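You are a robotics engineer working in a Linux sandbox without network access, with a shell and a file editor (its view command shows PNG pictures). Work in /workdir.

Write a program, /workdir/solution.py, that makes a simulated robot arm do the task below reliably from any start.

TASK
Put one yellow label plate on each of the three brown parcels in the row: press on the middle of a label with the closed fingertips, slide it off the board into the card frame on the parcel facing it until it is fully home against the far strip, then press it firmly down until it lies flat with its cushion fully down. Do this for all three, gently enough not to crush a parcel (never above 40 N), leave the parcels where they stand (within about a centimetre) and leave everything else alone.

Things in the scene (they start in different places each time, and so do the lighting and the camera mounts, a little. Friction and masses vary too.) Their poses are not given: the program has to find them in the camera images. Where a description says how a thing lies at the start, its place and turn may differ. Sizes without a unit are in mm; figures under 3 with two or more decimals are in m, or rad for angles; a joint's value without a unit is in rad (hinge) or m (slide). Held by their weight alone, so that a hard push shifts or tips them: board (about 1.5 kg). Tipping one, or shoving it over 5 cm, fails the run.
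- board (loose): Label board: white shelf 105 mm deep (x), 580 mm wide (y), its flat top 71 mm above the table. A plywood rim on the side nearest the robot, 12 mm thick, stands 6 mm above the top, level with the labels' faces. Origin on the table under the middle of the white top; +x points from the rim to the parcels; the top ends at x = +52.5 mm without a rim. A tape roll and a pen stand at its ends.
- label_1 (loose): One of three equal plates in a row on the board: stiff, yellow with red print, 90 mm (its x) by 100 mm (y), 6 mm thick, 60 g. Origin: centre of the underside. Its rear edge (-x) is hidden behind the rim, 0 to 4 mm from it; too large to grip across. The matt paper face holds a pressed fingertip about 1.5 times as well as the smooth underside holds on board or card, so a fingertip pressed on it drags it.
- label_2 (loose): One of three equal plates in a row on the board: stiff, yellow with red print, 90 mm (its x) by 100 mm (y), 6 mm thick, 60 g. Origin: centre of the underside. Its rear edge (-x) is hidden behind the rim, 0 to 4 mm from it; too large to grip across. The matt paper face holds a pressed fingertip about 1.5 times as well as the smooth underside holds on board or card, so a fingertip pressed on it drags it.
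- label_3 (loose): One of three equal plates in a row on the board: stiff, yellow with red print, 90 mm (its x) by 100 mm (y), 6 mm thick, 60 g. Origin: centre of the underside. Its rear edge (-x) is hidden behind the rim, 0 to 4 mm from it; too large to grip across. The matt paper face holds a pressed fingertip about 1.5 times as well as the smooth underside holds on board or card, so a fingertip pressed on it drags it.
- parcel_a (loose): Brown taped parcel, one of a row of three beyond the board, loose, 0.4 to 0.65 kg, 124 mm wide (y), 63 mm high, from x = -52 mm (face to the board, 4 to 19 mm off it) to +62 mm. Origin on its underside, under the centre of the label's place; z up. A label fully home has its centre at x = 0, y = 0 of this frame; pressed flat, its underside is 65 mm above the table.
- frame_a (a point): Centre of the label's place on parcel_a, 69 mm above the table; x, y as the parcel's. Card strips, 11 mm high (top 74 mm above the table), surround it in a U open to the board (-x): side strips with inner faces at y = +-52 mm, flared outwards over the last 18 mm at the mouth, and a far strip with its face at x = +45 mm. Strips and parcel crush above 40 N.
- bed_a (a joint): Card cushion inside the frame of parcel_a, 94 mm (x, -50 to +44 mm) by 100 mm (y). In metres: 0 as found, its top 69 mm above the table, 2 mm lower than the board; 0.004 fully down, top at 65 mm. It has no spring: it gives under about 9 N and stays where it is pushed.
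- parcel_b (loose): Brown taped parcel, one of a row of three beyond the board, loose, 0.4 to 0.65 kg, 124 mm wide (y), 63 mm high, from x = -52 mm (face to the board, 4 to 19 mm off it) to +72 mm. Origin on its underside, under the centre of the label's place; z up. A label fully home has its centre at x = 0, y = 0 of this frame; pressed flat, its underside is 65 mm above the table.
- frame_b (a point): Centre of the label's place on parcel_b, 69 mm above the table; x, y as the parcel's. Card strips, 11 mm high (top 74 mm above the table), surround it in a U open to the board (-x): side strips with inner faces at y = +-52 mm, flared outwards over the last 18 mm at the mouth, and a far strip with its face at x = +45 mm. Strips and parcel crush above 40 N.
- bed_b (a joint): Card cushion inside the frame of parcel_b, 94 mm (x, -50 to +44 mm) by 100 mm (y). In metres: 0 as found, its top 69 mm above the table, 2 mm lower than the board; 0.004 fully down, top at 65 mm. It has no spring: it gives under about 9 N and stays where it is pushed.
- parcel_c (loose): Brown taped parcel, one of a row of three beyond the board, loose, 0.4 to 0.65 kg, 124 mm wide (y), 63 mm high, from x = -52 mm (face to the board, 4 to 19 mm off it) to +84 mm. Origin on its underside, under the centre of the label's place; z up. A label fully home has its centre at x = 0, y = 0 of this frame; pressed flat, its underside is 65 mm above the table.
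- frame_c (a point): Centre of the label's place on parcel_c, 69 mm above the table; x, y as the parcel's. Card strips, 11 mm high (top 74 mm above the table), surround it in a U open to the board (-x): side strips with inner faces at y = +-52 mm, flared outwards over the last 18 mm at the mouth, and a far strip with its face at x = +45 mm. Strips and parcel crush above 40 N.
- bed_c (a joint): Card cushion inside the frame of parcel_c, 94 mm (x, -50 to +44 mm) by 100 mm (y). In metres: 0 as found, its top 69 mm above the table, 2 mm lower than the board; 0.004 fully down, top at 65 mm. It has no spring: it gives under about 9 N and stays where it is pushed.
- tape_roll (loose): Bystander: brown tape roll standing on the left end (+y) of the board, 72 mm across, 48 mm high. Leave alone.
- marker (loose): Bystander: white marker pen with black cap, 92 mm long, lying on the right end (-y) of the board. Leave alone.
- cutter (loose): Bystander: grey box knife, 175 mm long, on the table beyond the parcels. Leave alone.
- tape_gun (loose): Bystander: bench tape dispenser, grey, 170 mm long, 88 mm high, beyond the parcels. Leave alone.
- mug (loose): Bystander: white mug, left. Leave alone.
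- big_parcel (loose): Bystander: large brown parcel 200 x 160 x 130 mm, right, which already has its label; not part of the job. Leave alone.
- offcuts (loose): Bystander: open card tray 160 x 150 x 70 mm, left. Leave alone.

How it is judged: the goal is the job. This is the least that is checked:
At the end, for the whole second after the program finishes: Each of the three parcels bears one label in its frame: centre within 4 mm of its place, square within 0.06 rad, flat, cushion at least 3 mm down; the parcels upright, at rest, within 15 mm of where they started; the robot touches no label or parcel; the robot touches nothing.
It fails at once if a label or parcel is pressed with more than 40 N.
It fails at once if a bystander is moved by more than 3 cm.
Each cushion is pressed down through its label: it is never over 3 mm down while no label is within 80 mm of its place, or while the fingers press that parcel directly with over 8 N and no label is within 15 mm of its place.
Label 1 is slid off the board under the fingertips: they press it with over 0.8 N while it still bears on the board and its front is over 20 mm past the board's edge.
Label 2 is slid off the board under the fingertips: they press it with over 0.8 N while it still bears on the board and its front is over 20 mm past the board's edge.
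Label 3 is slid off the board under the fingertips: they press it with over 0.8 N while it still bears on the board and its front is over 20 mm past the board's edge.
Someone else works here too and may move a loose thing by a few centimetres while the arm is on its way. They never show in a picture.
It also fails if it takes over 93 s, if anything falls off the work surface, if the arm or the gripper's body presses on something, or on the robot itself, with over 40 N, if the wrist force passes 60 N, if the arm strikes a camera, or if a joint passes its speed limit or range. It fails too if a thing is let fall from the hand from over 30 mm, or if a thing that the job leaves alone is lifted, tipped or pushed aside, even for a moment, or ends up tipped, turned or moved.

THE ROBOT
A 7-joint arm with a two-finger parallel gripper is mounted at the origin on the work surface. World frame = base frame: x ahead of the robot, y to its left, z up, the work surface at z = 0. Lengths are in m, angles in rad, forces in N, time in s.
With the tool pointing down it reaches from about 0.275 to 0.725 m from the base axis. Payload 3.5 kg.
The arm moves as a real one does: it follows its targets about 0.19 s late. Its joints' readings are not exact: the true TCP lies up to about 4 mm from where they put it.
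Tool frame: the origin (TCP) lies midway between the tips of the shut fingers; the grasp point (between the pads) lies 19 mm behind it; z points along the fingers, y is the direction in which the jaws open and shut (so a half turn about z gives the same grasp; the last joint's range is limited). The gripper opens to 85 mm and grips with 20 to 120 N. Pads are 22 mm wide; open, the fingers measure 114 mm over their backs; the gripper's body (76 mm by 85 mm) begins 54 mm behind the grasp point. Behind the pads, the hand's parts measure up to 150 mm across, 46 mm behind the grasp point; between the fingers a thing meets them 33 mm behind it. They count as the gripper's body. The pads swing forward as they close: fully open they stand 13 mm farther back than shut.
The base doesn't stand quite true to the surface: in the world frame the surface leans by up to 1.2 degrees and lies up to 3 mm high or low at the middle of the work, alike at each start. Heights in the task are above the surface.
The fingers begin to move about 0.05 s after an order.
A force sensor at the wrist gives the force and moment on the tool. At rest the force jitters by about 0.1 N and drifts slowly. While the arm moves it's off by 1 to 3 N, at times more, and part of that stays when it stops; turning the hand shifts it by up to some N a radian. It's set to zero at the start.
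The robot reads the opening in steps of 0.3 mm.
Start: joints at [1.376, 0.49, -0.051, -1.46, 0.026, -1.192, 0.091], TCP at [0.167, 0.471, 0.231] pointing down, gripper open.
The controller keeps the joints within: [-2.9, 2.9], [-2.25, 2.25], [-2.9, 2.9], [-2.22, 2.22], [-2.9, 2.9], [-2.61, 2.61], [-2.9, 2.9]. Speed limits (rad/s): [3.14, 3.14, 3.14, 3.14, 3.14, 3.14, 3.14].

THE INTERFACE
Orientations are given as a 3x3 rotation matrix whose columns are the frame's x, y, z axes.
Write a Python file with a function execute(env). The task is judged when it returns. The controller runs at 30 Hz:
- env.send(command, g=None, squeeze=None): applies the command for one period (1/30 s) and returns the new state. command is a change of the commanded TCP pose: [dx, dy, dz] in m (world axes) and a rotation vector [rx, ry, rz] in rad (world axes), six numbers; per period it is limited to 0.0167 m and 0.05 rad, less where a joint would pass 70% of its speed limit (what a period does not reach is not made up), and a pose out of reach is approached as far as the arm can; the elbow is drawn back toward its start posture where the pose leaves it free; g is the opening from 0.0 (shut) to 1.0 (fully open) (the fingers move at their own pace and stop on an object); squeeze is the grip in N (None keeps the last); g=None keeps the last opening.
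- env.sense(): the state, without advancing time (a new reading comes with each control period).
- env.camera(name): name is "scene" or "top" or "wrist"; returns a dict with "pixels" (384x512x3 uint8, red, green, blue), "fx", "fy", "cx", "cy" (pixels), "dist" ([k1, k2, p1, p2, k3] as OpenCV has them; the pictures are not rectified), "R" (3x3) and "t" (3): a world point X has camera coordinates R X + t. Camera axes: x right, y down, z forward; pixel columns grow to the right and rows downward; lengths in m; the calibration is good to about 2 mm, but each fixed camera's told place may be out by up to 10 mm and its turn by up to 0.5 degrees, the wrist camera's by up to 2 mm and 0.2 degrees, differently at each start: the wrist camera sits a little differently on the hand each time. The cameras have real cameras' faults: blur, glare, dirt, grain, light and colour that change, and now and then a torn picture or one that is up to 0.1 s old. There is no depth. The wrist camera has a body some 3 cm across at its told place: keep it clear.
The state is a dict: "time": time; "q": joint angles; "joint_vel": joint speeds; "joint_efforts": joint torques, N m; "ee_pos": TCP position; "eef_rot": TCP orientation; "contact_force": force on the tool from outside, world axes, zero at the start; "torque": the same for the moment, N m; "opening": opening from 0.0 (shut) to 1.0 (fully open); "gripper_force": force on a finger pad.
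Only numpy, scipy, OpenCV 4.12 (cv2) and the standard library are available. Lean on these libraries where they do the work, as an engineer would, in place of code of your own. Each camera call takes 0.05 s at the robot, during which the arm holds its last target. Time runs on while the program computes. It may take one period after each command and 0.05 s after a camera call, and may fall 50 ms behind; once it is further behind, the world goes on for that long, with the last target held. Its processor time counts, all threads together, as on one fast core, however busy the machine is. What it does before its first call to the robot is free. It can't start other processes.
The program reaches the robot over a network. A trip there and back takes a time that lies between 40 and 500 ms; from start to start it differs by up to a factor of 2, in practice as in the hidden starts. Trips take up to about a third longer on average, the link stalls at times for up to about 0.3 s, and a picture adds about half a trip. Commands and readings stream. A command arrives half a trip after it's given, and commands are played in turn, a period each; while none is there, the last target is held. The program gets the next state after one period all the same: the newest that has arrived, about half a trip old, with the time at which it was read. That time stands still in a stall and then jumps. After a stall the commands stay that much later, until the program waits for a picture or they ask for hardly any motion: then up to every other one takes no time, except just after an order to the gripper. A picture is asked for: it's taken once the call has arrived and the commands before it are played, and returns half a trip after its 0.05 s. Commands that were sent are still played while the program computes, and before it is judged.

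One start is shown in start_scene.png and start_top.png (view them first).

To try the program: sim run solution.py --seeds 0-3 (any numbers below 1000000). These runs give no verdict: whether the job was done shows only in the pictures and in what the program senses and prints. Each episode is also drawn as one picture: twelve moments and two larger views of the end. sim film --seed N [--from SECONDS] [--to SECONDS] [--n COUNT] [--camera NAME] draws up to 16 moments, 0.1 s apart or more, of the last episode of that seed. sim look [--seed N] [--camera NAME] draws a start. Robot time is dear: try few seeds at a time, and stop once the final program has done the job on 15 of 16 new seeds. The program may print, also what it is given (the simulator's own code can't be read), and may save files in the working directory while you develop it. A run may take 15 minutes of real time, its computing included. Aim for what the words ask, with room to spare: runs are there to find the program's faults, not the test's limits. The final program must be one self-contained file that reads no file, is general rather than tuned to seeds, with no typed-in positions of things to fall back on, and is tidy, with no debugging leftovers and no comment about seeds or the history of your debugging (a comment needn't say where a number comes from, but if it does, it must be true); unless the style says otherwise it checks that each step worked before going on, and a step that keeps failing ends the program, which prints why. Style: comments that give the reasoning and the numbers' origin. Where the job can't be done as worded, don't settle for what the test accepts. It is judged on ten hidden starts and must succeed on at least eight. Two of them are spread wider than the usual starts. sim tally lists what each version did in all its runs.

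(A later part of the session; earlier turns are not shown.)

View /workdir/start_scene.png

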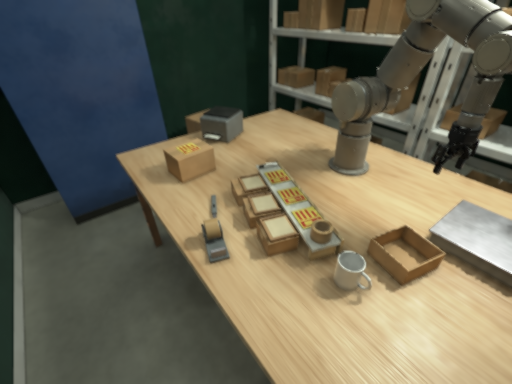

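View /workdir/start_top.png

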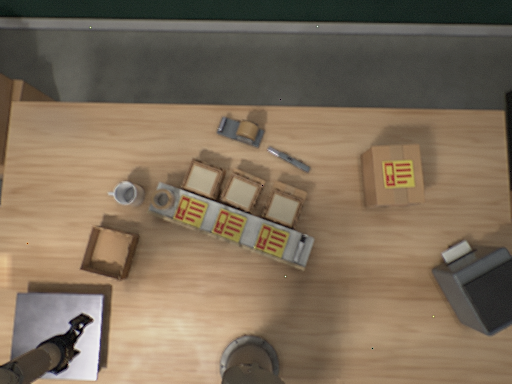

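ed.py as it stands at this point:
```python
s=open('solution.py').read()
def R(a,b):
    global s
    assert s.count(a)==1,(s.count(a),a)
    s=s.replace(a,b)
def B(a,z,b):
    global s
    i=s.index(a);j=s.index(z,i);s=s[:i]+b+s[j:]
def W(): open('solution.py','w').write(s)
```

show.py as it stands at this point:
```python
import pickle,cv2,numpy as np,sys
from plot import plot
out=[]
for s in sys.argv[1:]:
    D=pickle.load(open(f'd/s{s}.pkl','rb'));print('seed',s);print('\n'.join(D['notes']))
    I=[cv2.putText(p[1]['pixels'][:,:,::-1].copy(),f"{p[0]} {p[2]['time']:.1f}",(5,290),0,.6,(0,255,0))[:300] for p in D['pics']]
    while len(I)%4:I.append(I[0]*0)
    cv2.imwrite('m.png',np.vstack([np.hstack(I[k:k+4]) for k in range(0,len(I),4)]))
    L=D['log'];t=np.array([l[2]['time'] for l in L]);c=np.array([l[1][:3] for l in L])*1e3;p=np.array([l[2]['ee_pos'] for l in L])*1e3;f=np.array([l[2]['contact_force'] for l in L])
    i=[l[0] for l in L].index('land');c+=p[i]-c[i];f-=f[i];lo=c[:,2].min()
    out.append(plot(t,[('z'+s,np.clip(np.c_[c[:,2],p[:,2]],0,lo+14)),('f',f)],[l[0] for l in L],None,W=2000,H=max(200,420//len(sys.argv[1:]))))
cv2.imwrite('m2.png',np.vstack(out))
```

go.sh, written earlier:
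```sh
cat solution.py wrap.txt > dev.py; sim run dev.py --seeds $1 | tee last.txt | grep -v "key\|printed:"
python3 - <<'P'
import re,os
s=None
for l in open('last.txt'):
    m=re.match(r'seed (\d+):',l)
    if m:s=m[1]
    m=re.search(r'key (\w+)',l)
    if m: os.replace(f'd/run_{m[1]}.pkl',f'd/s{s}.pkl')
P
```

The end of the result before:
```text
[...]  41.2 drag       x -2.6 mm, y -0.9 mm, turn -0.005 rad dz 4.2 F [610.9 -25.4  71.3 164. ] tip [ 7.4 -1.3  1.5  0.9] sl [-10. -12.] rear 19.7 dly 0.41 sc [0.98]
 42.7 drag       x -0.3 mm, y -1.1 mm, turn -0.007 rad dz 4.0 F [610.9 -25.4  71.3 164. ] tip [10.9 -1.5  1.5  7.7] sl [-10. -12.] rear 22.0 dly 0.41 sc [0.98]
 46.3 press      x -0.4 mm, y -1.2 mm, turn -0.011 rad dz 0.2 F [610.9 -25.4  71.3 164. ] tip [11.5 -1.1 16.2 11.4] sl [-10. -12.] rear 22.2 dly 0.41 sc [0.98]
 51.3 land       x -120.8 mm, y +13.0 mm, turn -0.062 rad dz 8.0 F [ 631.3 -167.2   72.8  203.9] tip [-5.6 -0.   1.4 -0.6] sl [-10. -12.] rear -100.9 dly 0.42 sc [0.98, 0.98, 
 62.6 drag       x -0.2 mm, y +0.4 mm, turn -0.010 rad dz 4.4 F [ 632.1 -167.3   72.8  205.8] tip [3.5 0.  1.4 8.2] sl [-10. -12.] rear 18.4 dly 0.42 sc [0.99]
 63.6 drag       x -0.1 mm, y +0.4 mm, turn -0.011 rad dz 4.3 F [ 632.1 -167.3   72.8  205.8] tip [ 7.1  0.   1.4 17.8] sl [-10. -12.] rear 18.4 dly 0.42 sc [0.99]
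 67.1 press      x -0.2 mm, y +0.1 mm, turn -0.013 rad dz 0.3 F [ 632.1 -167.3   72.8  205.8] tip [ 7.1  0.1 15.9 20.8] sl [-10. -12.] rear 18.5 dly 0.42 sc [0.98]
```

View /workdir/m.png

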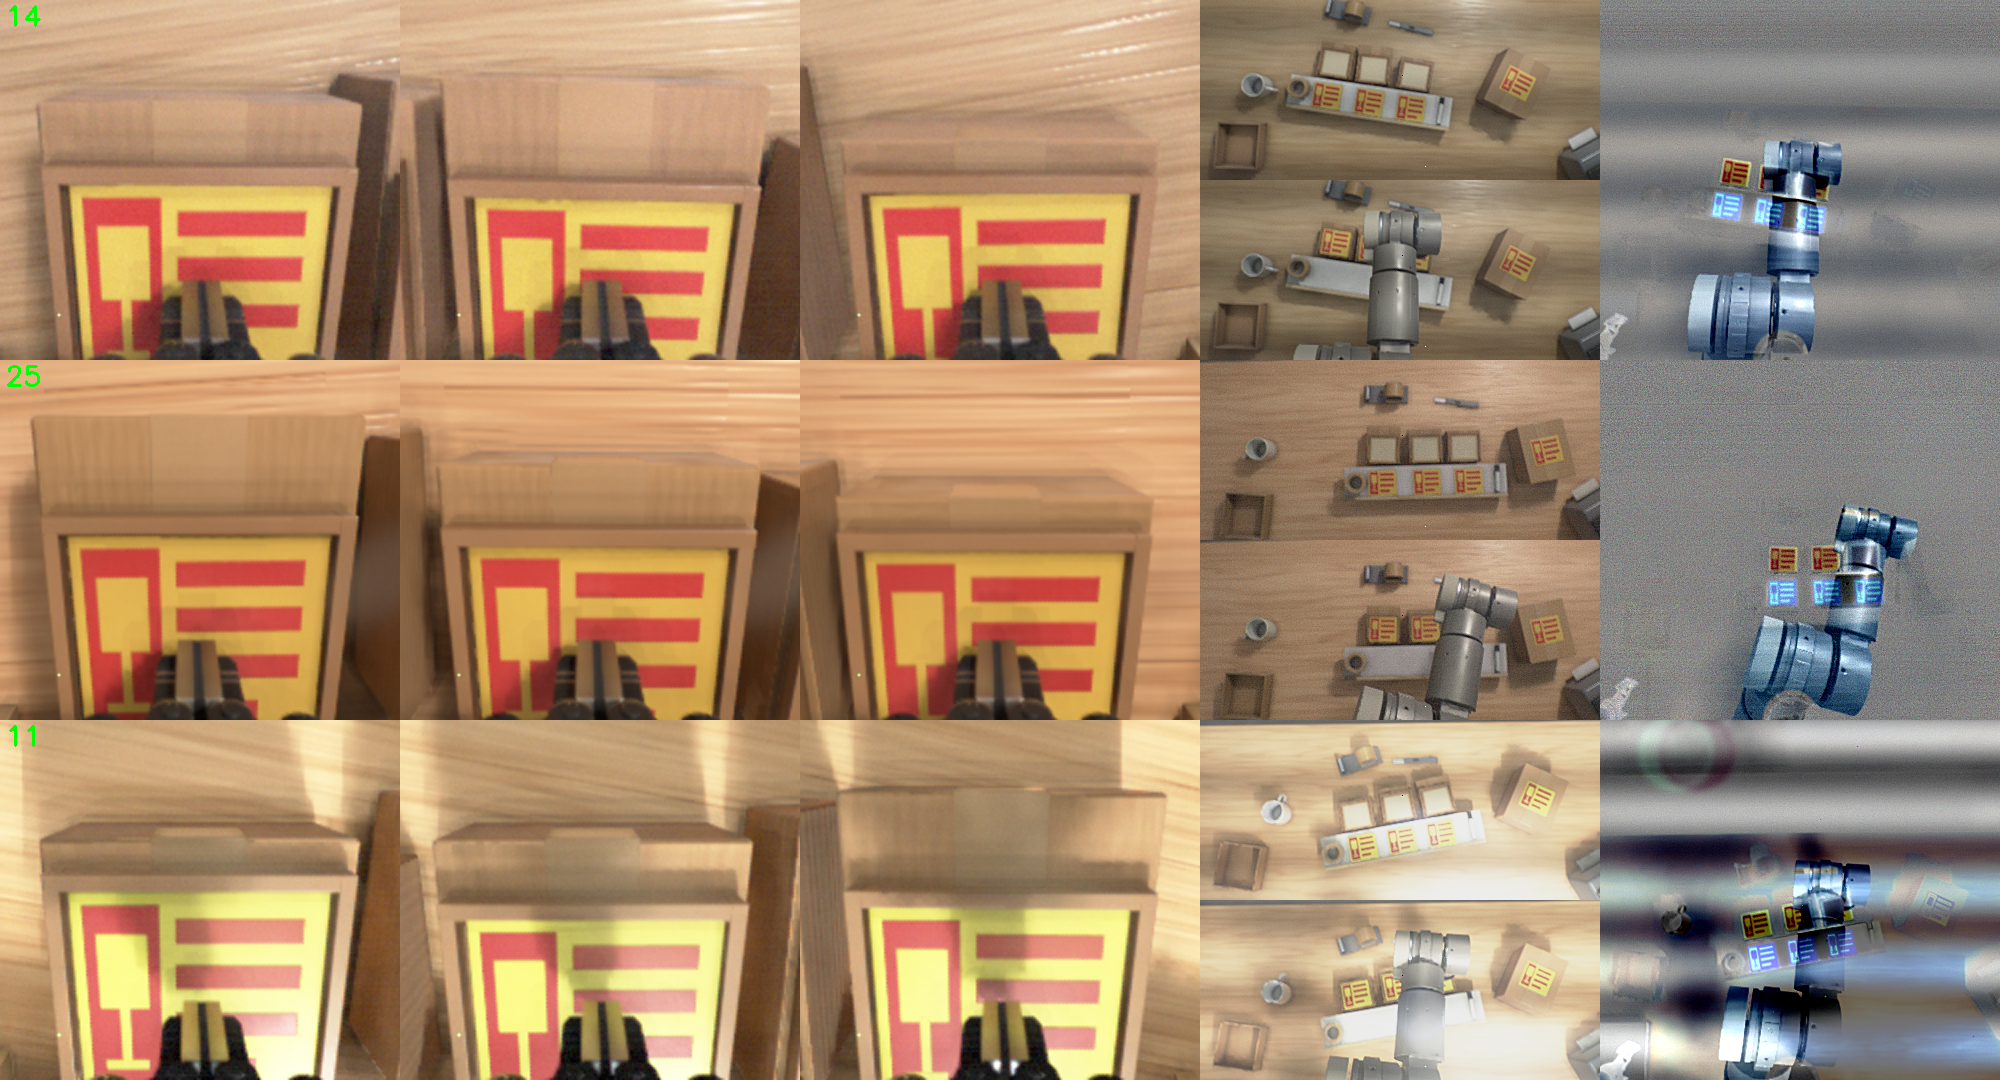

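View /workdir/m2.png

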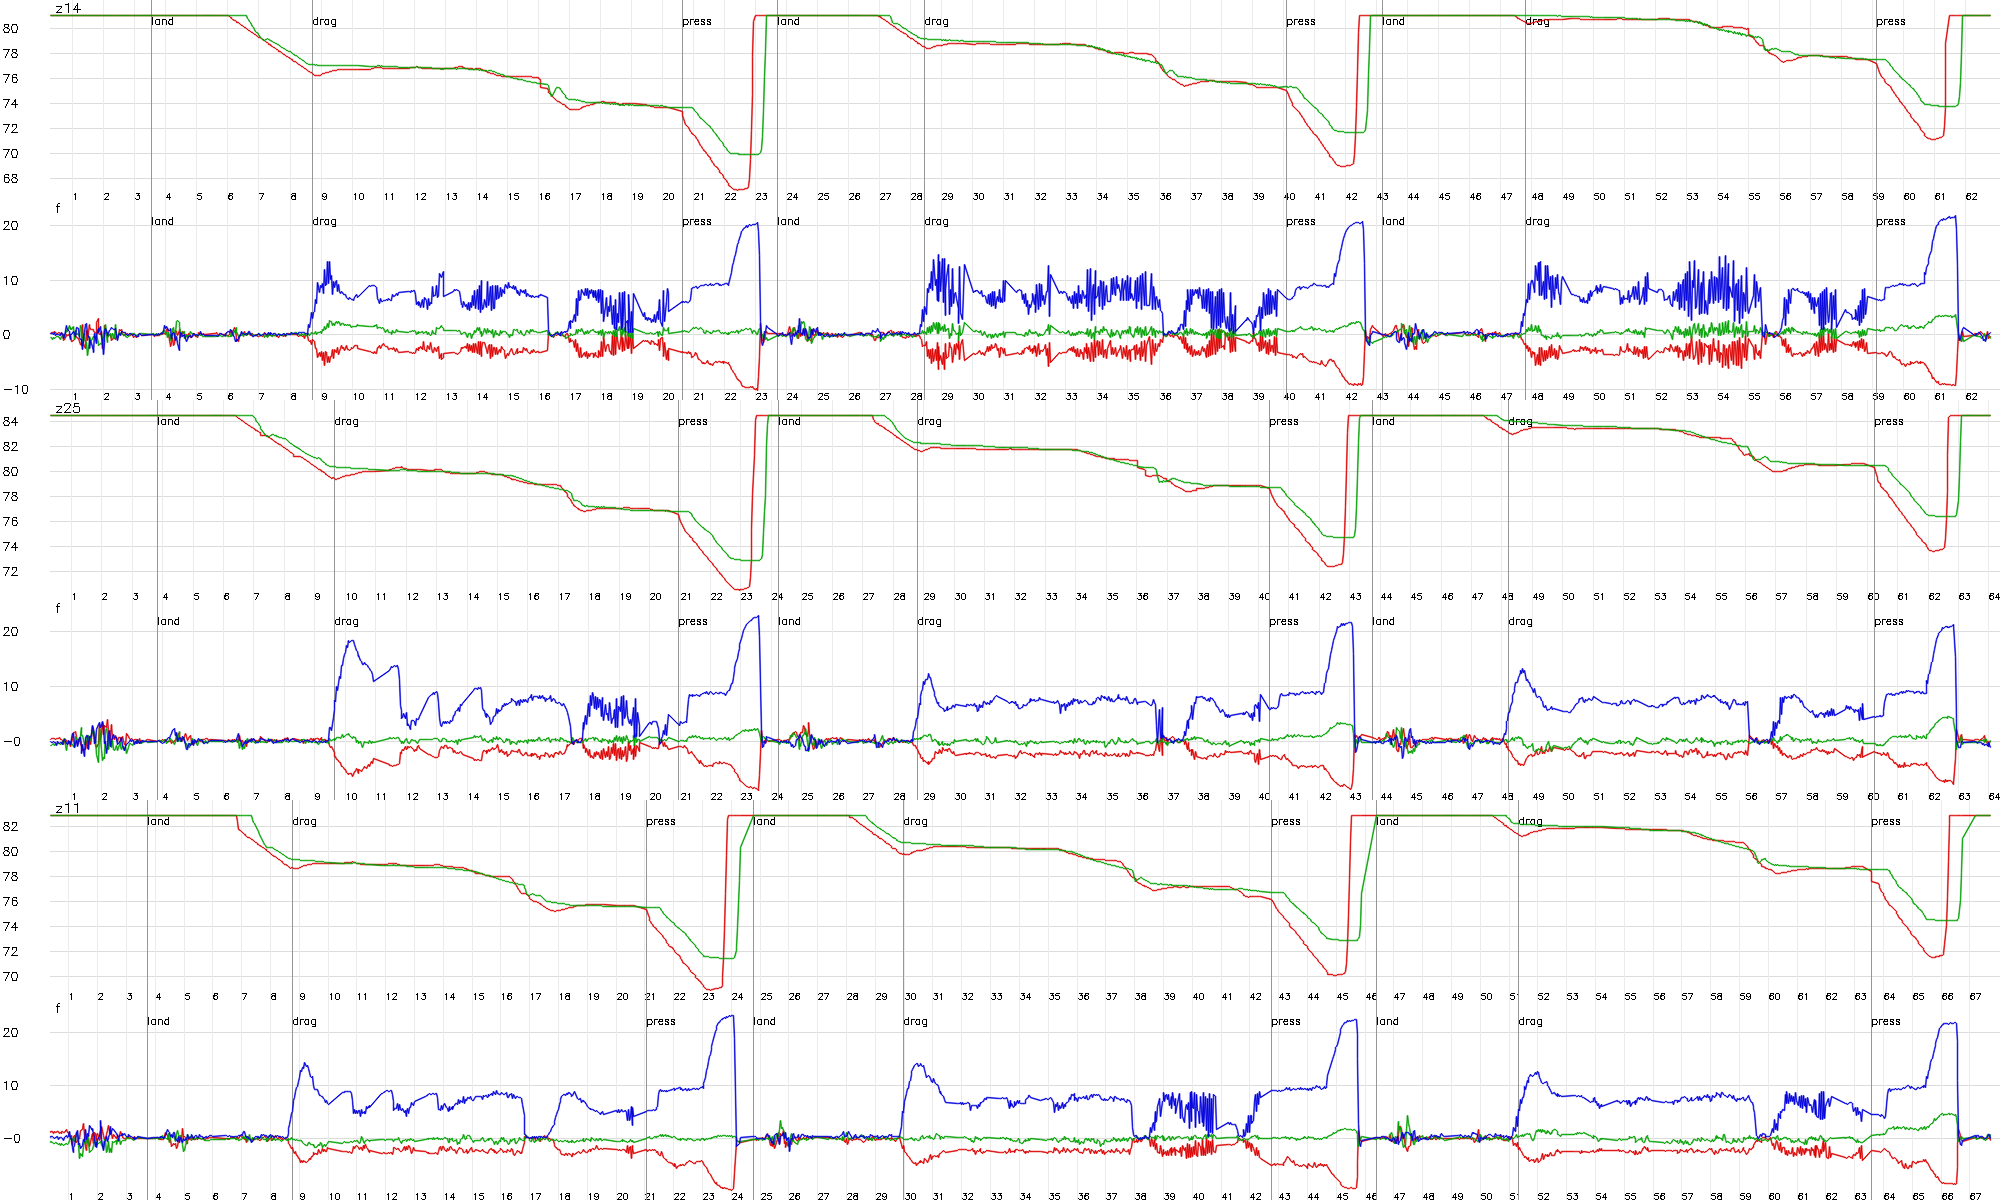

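```bash
cd /workdir; cp solution.py v5.py; python3 - <<'E'
from ed import *
R('''        arm.move(shifted(self.label, -back, z=error + margin), surface.slope())
''','''        # Only their leading edge is kept 0.15 mm up (0.007 of 22 mm), lest it dig in and chatter.
        slope = surface.slope() + turn(self.label[3]) @ (0.007, 0)
        arm.move(shifted(self.label, -back, z=error + margin), slope)
''')
B("        self.drag(*places, (0.5 * MM","            # The place is known",'''        self.drag(*places, (1.5 * MM, 0, 0))
        for _ in range(4):
            before, y = self.offset[:2]
            self.drag((max(before + 3 * MM, 1.5 * MM), y, 0))
            x = self.offset[0]
            blocked = x - before < 0.6 * MM and self.tip.force > TOUCH_FORCE
''')
R("(blocked and self.tip.force > TOUCH_FORCE and self.looks_home())","(blocked and self.looks_home())")
W()
E
bash go.sh 14,29; python3 show.py 14 29 | cut -c1-150
```

View /workdir/m2.png

```text
seed 14: ran (64.23 s, 0.12 s of it while the program computed)
  peaks (forces smoothed over 0.04 s; joint_speed as a share of its limit): {'wrist_N': 23.33, 'joint_speed': 0.34}
    Label 1 is home (x -0.8 mm, y +0.4 mm, turn -0.009 rad), pressed down 4.0 mm
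    Label 2 is home (x -0.3 mm, y +0.6 mm, turn -0.011 rad), pressed down 4.1 mm
    Label 3 is home (x -0.9 mm, y +0.3 mm, turn -0.002 rad), pressed down 4.1 mm
seed 29: ran (70.94 s, 0.1 s of it while the program computed)
  peaks (forces smoothed over 0.04 s; joint_speed as a share of its limit): {'wrist_N': 24.71, 'joint_speed': 0.34}
    Label 1 is home (x -0.9 mm, y +0.2 mm, turn -0.012 rad), pressed down 4.0 mm
    Label 2 is home (x -0.8 mm, y +0.7 mm, turn -0.012 rad), pressed down 4.1 mm
    Label 3 is home (x -0.3 mm, y +0.3 mm, turn -0.015 rad), pressed down 4.1 mm
seed 14 drawn, picture: /workdir/pics/film_20_14.png
seed 29 drawn, picture: /workdir/pics/film_20_29.png
2 run
seed 14
  3.5 survey     x -117.9 mm, y -12.0 mm, turn -0.025 rad dz 7.0 F [ 666.7  199.2   69.  -117.1] tip [ -3.1  12.5 145.1  23.6] sl 0 rear -100.1 dly 0.
  8.7 land       x -121.6 mm, y +9.4 mm, turn -0.005 rad dz 8.0 F [ 668.6  174.9   68.4 -136.9] tip [-7.7  0.   0.8  0. ] sl [ -7. -17.] rear -101.3 d
 10.5 drag       x -100.3 mm, y +0.8 mm, turn +0.019 rad dz 7.9 F [ 668.5  175.1   68.4 -137.5] tip [ -6.4  -0.3   0.8 -18.9] sl [ -8. -17.] rear -81.
 11.8 drag       x -88.3 mm, y -0.4 mm, turn -0.002 rad dz 7.8 F [ 668.5  175.1   68.4 -134.5] tip [ -6.4  -0.2   0.8 -19.4] sl [-10. -16.] rear -68.4
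 13.2 drag       x -73.3 mm, y -0.2 mm, turn -0.008 rad dz 7.6 F [ 668.6  175.1   68.4 -133.7] tip [ -6.3  -0.2   0.8 -14.2] sl [-10. -16.] rear -53.0
 19.5 drag       x -0.7 mm, y +0.5 mm, turn -0.007 rad dz 4.9 F [ 668.6  175.1   68.4 -133.7] tip [ 1.3  0.   0.8 -7. ] sl [-11. -16.] rear 19.5 dly 0
 20.6 drag       x -0.7 mm, y +0.6 mm, turn -0.008 rad dz 4.9 F [ 668.6  175.1   68.4 -133.7] tip [ 4.3 -0.1  0.8  0.5] sl [-11. -16.] rear 19.6 dly 0
 23.7 press      x -0.8 mm, y +0.4 mm, turn -0.009 rad dz 0.9 F [ 668.6  175.1   68.4 -133.7] tip [ 4.2  0.  15.1  1.9] sl [-11. -16.] rear 19.5 dly 0
 28.5 land       x -119.8 mm, y +2.1 mm, turn -0.069 rad dz 8.0 F [648.5  39.3  70.7 -83.6] tip [-4.8 -0.   0.5 -0.2] sl [-11. -14.] rear -101.2 dly 0
 30.1 drag       x -101.4 mm, y -0.5 mm, turn -0.025 rad dz 7.8 F [648.5  39.3  70.7 -82.6] tip [-3.3 -0.1  0.5 19.4] sl [-10. -13.] rear -84.8 dly 0.
 31.4 drag       x -88.5 mm, y -0.1 mm, turn -0.002 rad dz 7.7 F [648.7  39.3  70.7 -81. ] tip [-3.3 -0.1  0.5 19. ] sl [-10. -13.] rear -73.0 dly 0.3
 32.8 drag       x -73.4 mm, y +0.0 mm, turn +0.004 rad dz 7.5 F [648.8  39.3  70.7 -82.1] tip [-3.3 -0.1  0.5 15.4] sl [-10. -13.] rear -58.0 dly 0.3
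 38.8 drag       x -0.6 mm, y +0.7 mm, turn -0.009 rad dz 4.5 F [648.8  39.3  70.7 -82.1] tip [ 4.9  1.   0.5 27.4] sl [-11. -12.] rear 15.2 dly 0.34 
 39.7 drag       x -0.2 mm, y +0.7 mm, turn -0.011 rad dz 4.4 F [648.8  39.3  70.7 -82.1] tip [ 7.5  1.   0.5 37.2] sl [-11. -12.] rear 15.6 dly 0.34 
 42.9 press      x -0.3 mm, y +0.6 mm, turn -0.011 rad dz 0.6 F [648.8  39.3  70.7 -82.1] tip [ 7.6  1.  15.3 38.8] sl [-11. -12.] rear 15.6 dly 0.34 
 47.4 land       x -117.6 mm, y -3.4 mm, turn +0.016 rad dz 8.0 F [ 626.8 -109.2   72.7 -149.7] tip [-5.2 -0.3  0.5 -0.6] sl [-11. -12.] rear -101.3 d
 48.8 drag       x -101.3 mm, y -0.9 mm, turn +0.003 rad dz 7.8 F [ 626.8 -109.4   72.7 -151.7] tip [-4.1 -0.3  0.5 -2.8] sl [-11. -12.] rear -85.6 dl
 50.1 drag       x -88.5 mm, y +0.1 mm, turn -0.002 rad dz 7.7 F [ 626.9 -109.4   72.7 -150.1] tip [-4.  -0.3  0.5 -2.5] sl [-11. -12.] rear -72.9 dly
 51.6 drag       x -73.3 mm, y +0.4 mm, turn -0.004 rad dz 7.5 F [ 627.2 -109.4   72.7 -148.4] tip [-4.1 -0.3  0.5 -1.9] sl [-11. -12.] rear -57.4 dly
 57.6 drag       x -0.9 mm, y +0.4 mm, turn -0.001 rad dz 4.6 F [ 627.2 -109.4   72.7 -148.4] tip [4.3 0.5 0.5 0.5] sl [-11. -12.] rear 15.2 dly 0.34 
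 58.5 drag       x -0.8 mm, y +0.4 mm, turn -0.001 rad dz 4.6 F [ 627.2 -109.4   72.7 -148.4] tip [7.4 0.6 0.5 1.2] sl [-11. -12.] rear 15.2 dly 0.34 
 61.7 press      x -0.9 mm, y +0.3 mm, turn -0.002 rad dz 0.7 F [ 627.2 -109.4   72.7 -148.4] tip [ 7.3  0.6 15.3  2.8] sl [-11. -12.] rear 15.0 dly 0
seed 29
  4.1 survey     x -121.0 mm, y -0.5 mm, turn -0.028 rad dz 8.3 F [ 676.7   66.7   69.  -443.4] tip [  0.    1.5 143.9  26.2] sl 0 rear -103.4 dly 0.3
 10.3 land       x -121.3 mm, y +8.2 mm, turn -0.077 rad dz 8.0 F [ 677.6   63.1   69.7 -394. ] tip [-6.4  0.1  0.2  0.1] sl [-12. -18.] rear -100.9 d
 12.2 drag       x -100.1 mm, y +1.6 mm, turn -0.013 rad dz 8.0 F [ 677.6   63.2   69.7 -390.8] tip [-4.5 -0.4  0.2  7. ] sl [-12. -18.] rear -82.7 dl
 13.5 drag       x -87.7 mm, y -0.4 mm, turn +0.002 rad dz 7.9 F [ 677.3   63.3   69.7 -389.7] tip [-4.8 -0.2  0.2  4.5] sl [-13. -17.] rear -71.0 dly
 15.0 drag       x -73.2 mm, y -0.3 mm, turn +0.002 rad dz 7.9 F [ 677.4   63.3   69.7 -387.4] tip [-4.9 -0.1  0.2  2.1] sl [-13. -17.] rear -56.6 dly
 21.1 drag       x -0.7 mm, y +0.3 mm, turn -0.011 rad dz 5.2 F [ 677.4   63.3   69.7 -387.4] tip [ 2.7  0.1  0.2 15. ] sl [-13. -17.] rear 16.2 dly 0
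 22.1 drag       x -0.7 mm, y +0.3 mm, turn -0.011 rad dz 5.2 F [ 677.4   63.3   69.7 -387.4] tip [ 5.8 -0.   0.2 25.8] sl [-13. -17.] rear 16.2 dly 0
 25.4 press      x -0.9 mm, y +0.2 mm, turn -0.012 rad dz 1.4 F [ 677.4   63.3   69.7 -387.4] tip [ 5.7  0.1 14.5 26.2] sl [-13. -17.] rear 16.0 dly 0
 30.4 land       x -124.1 mm, y -6.2 mm, turn +0.015 rad dz 8.0 F [ 610.2  -76.9   72.3 -473. ] tip [-5.7  0.   0.1 -0. ] sl [-11. -15.] rear -100.9 d
 32.3 drag       x -101.5 mm, y -1.8 mm, turn +0.004 rad dz 7.8 F [ 610.3  -77.1   72.3 -478.9] tip [-3.9 -0.1  0.1 -0.6] sl [-10. -13.] rear -78.9 dl
 33.7 drag       x -88.0 mm, y +0.6 mm, turn -0.003 rad dz 7.7 F [ 610.1  -77.1   72.3 -474.8] tip [-3.9 -0.1  0.1 -1.3] sl [-10. -13.] rear -65.7 dly
 35.2 drag       x -73.4 mm, y +0.6 mm, turn -0.010 rad dz 7.7 F [ 610.3  -77.1   72.3 -468.9] tip [-3.8 -0.1  0.1 -1.3] sl [-10. -13.] rear -51.0 dly
 41.8 drag       x -0.7 mm, y +0.8 mm, turn -0.012 rad dz 4.9 F [ 610.3  -77.1   72.3 -468.9] tip [ 4.3  1.4  0.1 14. ] sl [-10. -13.] rear 21.5 dly 0
 42.7 drag       x -0.7 mm, y +0.9 mm, turn -0.014 rad dz 4.9 F [ 610.3  -77.1   72.3 -468.9] tip [ 7.4  1.4  0.1 27.5] sl [-10. -13.] rear 21.5 dly 0
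 46.2 press      x -0.8 mm, y +0.7 mm, turn -0.012 rad dz 1.2 F [ 610.3  -77.1   72.3 -468.9] tip [ 7.5  1.3 15.  26.7] sl [-10. -13.] rear 21.4 dly 0
 51.1 land       x -123.3 mm, y -7.1 mm, turn -0.029 rad dz 8.0 F [ 545.1 -207.6   74.7 -436.1] tip [-5.9 -0.   0.1 -0.1] sl [-10. -13.] rear -101.0 d
 53.0 drag       x -101.7 mm, y -1.2 mm, turn -0.018 rad dz 7.8 F [ 545.3 -208.    74.7 -435.9] tip [-3.9  0.   0.1 12.5] sl [-10. -13.] rear -79.9 dl
 54.4 drag       x -88.1 mm, y +0.7 mm, turn -0.002 rad dz 7.7 F [ 545.2 -207.9   74.7 -430.7] tip [-3.9  0.   0.1  9.4] sl [-10. -13.] rear -67.5 dly
 56.0 drag       x -73.2 mm, y +0.2 mm, turn +0.002 rad dz 7.6 F [ 545.2 -207.9   74.7 -431. ] tip [-4.  -0.   0.1  7.2] sl [-10. -13.] rear -52.7 dly
 62.4 drag       x -2.4 mm, y +0.5 mm, turn -0.016 rad dz 5.2 F [ 545.2 -207.9   74.7 -431. ] tip [ 6.4  1.5  0.1 26.1] sl [-10. -12.] rear 18.9 dly 0
 63.5 drag       x -0.2 mm, y +0.4 mm, turn -0.016 rad dz 5.1 F [ 545.2 -207.9   74.7 -431. ] tip [ 7.8  1.5  0.1 41. ] sl [-10. -12.] rear 21.1 dly 0
 64.5 drag       x -0.2 mm, y +0.4 mm, turn -0.017 rad dz 5.1 F [ 545.2 -207.9   74.7 -431. ] tip [10.8  1.6  0.1 57.9] sl [-10. -12.] rear 21.1 dly 0
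 68.1 press      x -0.3 mm, y +0.3 mm, turn -0.015 rad dz 1.1 F [ 545.2 -207.9   74.7 -431. ] tip [10.8  1.7 15.2 56.3] sl [-10. -12.] rear 21.0 dly 0
```

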